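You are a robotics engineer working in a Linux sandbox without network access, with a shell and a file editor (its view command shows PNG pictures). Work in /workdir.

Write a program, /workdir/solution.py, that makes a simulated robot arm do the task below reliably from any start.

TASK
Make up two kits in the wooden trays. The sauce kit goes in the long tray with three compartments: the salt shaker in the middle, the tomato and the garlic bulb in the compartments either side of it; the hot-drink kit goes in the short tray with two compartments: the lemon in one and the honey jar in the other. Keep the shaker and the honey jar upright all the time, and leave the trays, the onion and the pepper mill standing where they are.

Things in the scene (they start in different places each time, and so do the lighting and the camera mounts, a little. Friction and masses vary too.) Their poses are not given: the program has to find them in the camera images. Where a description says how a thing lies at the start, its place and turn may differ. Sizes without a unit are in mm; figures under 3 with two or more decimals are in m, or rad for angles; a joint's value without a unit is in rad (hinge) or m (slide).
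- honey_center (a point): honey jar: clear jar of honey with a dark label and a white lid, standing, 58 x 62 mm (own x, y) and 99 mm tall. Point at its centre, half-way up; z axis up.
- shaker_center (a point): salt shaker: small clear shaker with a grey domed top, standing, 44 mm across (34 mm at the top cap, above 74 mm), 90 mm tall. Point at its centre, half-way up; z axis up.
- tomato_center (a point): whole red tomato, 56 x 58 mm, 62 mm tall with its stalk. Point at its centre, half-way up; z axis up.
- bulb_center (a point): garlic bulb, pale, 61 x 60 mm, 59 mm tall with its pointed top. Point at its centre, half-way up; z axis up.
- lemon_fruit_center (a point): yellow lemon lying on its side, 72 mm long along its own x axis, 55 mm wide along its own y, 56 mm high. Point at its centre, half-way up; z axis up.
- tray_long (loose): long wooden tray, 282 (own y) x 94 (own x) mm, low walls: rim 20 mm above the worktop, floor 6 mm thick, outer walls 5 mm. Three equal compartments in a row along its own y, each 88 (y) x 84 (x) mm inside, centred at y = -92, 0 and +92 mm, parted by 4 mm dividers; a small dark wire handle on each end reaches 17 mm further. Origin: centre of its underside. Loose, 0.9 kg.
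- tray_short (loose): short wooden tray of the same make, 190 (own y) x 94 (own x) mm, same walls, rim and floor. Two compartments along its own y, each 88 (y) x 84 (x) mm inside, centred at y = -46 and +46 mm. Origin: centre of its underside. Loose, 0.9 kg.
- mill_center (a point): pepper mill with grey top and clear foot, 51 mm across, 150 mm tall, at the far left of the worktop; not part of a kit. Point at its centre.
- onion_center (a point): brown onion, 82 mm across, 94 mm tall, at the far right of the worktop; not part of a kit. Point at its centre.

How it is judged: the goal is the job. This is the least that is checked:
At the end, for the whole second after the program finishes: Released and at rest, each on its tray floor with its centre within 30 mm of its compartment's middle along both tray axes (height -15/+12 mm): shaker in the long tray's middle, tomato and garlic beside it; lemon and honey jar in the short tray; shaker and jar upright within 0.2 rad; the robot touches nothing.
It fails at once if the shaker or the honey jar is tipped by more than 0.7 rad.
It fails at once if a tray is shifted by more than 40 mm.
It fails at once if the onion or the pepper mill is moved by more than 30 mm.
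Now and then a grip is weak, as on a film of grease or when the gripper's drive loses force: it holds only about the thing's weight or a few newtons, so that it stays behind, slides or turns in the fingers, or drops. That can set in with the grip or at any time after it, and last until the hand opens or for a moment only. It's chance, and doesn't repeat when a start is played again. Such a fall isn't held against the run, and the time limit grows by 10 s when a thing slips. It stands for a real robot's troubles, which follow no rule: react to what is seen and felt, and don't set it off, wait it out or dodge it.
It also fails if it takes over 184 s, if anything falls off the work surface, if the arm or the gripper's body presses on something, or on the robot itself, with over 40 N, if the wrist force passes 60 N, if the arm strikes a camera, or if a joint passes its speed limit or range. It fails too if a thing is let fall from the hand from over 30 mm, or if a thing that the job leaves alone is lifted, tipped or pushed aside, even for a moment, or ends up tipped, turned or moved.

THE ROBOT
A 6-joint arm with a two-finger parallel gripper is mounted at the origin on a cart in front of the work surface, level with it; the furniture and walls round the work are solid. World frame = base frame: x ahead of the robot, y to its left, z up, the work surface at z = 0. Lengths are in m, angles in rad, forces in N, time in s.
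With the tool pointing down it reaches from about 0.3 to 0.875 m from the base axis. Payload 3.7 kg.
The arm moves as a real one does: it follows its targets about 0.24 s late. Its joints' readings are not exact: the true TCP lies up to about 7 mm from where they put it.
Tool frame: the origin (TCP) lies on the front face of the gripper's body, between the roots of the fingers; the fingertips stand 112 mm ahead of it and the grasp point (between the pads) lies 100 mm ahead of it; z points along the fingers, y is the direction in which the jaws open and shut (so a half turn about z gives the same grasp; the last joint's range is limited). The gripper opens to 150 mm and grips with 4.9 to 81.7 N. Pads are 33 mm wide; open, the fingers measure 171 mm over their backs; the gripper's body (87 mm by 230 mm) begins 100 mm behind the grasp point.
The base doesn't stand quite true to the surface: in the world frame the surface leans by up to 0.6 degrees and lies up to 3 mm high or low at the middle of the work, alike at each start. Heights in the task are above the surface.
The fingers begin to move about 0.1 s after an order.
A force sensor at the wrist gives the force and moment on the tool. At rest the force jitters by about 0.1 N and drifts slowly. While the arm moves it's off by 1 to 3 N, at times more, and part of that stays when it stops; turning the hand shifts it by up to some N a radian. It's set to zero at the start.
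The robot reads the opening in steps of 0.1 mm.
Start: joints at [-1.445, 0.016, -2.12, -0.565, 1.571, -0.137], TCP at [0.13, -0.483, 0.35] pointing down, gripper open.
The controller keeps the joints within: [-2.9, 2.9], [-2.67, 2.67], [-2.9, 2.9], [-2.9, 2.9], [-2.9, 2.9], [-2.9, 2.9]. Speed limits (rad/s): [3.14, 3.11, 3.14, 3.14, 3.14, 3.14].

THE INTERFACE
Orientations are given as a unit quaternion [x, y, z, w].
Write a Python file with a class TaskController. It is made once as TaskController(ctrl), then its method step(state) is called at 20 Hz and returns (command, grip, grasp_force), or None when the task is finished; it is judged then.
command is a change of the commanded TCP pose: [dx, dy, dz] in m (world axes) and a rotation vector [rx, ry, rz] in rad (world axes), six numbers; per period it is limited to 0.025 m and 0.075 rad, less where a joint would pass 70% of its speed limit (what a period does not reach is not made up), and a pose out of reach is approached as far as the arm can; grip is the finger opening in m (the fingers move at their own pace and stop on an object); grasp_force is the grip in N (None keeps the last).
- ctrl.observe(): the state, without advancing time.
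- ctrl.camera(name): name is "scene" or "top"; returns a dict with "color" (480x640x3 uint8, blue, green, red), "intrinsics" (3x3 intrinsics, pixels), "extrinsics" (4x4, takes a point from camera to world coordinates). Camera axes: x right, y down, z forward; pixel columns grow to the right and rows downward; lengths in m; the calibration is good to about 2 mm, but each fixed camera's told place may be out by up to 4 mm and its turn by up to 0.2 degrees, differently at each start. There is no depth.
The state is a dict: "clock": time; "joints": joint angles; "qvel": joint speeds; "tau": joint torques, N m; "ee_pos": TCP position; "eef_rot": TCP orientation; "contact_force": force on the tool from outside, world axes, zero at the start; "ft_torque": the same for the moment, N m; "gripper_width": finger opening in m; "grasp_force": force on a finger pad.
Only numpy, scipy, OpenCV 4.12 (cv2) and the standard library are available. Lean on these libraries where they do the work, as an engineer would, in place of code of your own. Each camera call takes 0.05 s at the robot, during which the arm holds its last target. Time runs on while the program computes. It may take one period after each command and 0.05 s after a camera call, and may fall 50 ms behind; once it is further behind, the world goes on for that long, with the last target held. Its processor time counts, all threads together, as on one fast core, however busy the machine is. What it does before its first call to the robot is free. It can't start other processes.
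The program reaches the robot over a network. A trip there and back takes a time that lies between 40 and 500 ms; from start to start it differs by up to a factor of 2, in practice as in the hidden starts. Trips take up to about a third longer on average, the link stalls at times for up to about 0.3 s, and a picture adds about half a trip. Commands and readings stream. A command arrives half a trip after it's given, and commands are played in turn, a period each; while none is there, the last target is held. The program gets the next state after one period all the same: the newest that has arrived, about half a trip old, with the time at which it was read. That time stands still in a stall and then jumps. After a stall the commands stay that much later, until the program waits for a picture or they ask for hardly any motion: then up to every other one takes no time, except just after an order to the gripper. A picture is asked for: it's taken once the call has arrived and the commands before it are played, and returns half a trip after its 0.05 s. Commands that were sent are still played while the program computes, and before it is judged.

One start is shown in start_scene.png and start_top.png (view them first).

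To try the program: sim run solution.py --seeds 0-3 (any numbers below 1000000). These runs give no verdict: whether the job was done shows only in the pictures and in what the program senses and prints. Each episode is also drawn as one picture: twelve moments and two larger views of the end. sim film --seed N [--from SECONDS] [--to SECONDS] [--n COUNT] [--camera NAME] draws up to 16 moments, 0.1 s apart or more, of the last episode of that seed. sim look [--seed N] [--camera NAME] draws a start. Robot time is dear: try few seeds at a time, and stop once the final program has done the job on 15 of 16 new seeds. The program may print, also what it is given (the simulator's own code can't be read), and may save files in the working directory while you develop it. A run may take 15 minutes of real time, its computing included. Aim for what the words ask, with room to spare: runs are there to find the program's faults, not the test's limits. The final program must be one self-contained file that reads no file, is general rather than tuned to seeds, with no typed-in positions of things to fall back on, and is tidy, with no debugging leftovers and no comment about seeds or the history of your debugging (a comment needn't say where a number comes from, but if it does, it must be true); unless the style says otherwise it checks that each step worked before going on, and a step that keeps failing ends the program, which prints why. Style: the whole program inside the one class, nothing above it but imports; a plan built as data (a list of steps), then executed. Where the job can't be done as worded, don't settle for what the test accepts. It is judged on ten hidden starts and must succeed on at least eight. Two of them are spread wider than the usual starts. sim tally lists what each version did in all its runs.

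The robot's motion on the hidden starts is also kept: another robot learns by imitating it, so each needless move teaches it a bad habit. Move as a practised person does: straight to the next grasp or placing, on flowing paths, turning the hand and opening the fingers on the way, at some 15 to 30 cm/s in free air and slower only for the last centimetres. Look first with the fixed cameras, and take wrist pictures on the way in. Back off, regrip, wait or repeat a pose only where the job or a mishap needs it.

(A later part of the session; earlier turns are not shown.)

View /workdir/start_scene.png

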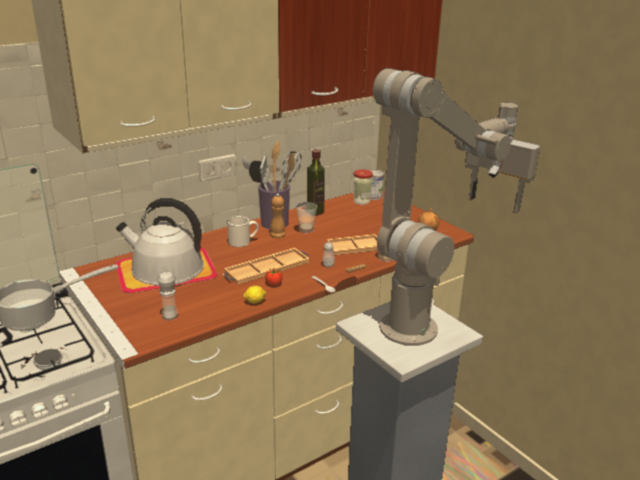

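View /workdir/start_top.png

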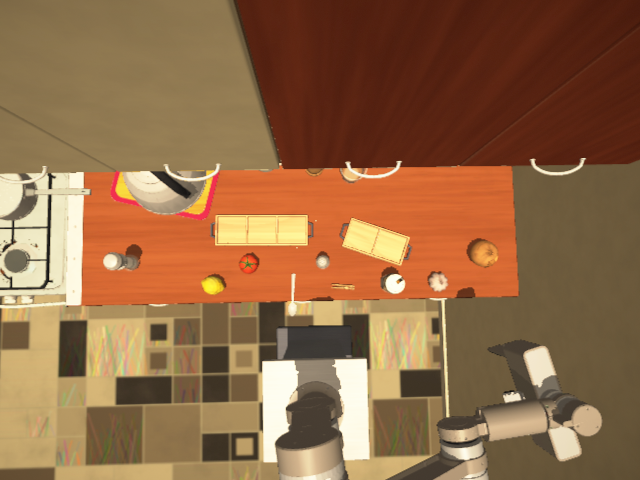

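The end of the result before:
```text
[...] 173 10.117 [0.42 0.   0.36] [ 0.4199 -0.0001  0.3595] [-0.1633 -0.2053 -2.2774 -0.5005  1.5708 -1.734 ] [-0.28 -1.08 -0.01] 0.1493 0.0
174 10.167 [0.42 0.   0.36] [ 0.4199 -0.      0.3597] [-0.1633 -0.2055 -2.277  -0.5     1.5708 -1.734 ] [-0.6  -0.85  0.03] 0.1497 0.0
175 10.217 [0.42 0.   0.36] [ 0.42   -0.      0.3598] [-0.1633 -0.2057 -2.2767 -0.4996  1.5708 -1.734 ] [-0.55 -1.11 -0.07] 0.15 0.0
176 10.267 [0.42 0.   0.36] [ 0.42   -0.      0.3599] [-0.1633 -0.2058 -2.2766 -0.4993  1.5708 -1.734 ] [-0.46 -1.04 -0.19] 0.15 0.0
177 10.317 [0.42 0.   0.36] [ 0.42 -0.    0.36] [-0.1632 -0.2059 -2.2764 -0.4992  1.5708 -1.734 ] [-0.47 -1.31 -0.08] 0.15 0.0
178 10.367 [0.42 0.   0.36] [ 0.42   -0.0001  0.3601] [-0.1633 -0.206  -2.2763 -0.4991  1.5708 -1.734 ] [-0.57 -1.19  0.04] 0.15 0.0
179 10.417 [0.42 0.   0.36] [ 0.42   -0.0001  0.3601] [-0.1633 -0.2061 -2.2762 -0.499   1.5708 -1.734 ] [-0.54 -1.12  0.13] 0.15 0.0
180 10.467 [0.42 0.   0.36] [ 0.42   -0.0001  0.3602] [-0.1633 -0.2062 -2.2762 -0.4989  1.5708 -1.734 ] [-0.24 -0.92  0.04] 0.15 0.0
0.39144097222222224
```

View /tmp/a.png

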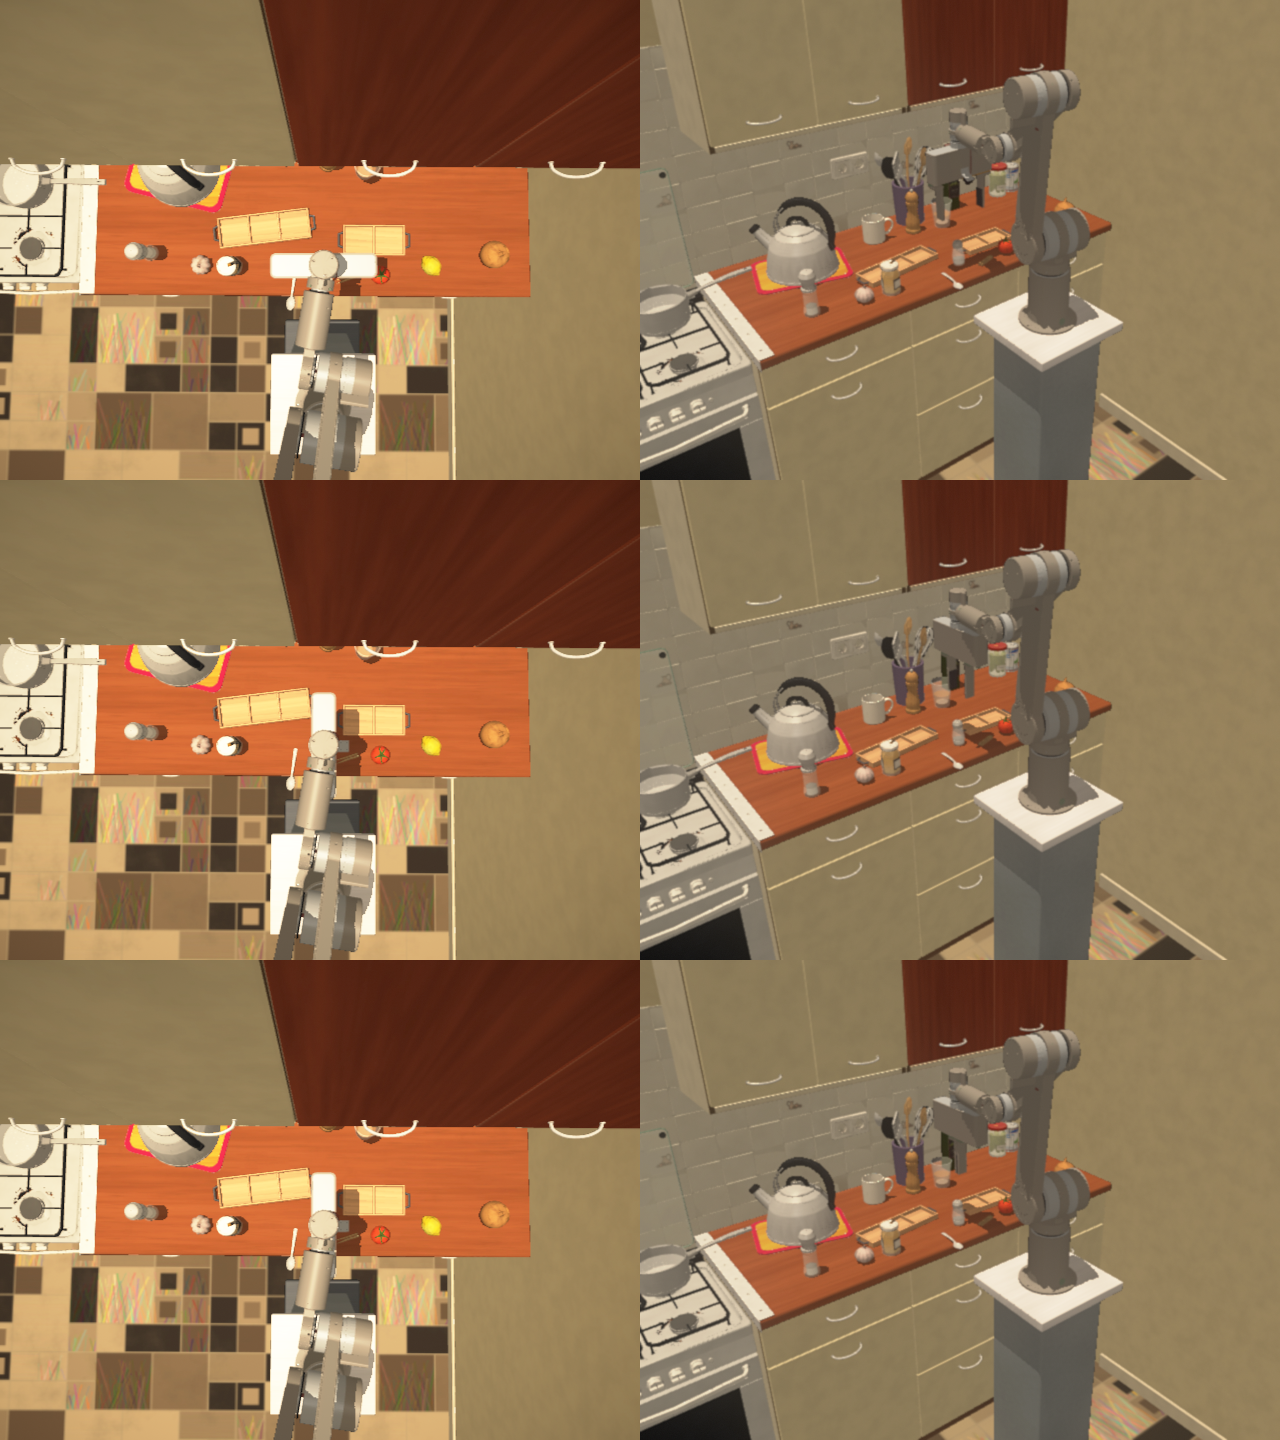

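```bash
cd /workdir; cat > dev/geo.py <<'E'
import pickle,numpy as np,cv2
np.set_printoptions(precision=4,suppress=True,linewidth=200)
log,pics=pickle.load(open('/workdir/log/probe.pkl','rb'))
T,S=pics[0][1],pics[1][1]
def ray(c,u,v):
    d=c['extrinsics'][:3,:3]@np.linalg.solve(c['intrinsics'],[u,v,1]); return c['extrinsics'][:3,3],d/np.linalg.norm(d)
def onz(c,u,v,z=0):
    o,d=ray(c,u,v); return o+d*(z-o[2])/d[2]
def tri(a,b):
    (o1,d1),(o2,d2)=ray(T,*a),ray(S,*b); t=np.linalg.lstsq(np.c_[d1,-d2],o2-o1,rcond=None)[0]; p,q=o1+t[0]*d1,o2+t[1]*d2; return (p+q)/2,np.linalg.norm(p-q)
def proj(c,P):
    E=np.linalg.inv(c['extrinsics']); q=(np.atleast_2d(P)@E[:3,:3].T+E[:3,3])@c['intrinsics'].T; return q[:,:2]/q[:,2:]
E
python3 -c "
from dev.geo import *
print('cupboard corner',tri((297,165),(267,109)))
print('handle',tri((390,177),(312,84)))
print('corners',onz(T,530,296),onz(T,94,293),onz(T,528,168),onz(T,97,166))
for n,p in dict(mug=(234,238),wmill=(273,232),glass=(301,221),kettle=(161,268)).items(): print(n,onz(S,*p))
cv2.imwrite('/tmp/a.png',cv2.resize(S['color'][130:330,90:480],None,fx=4,fy=4,interpolation=cv2.INTER_CUBIC))
cv2.imwrite('/tmp/b.png',np.hstack([cv2.resize(pics[i][1]['color'][100:230,270:370],None,fx=5,fy=5,interpolation=cv2.INTER_CUBIC) for i in (3,5,7)]))
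cv2.imwrite('/tmp/c.png',np.vstack([cv2.resize(T['color'][200:310,x:x+220],None,fx=7,fy=7,interpolation=cv2.INTER_CUBIC) for x in (110,310)]))
"
```

View /tmp/a.png

View /tmp/b.png

View /tmp/c.png

```text
cupboard corner (array([0.6214, 0.0536, 0.4978]), np.float64(0.006286175954401631))
handle (array([ 0.591 , -0.1171,  0.5556]), np.float64(0.0112339157571485))
corners [ 0.3327 -0.6368  0.    ] [0.3362 0.71   0.    ] [ 0.7317 -0.6389  0.    ] [0.7333 0.713  0.    ]
mug [0.7608 0.1403 0.    ]
wmill [0.7111 0.0022 0.    ]
glass [ 0.7219 -0.1328  0.    ]
kettle [0.7237 0.4454 0.    ]
```

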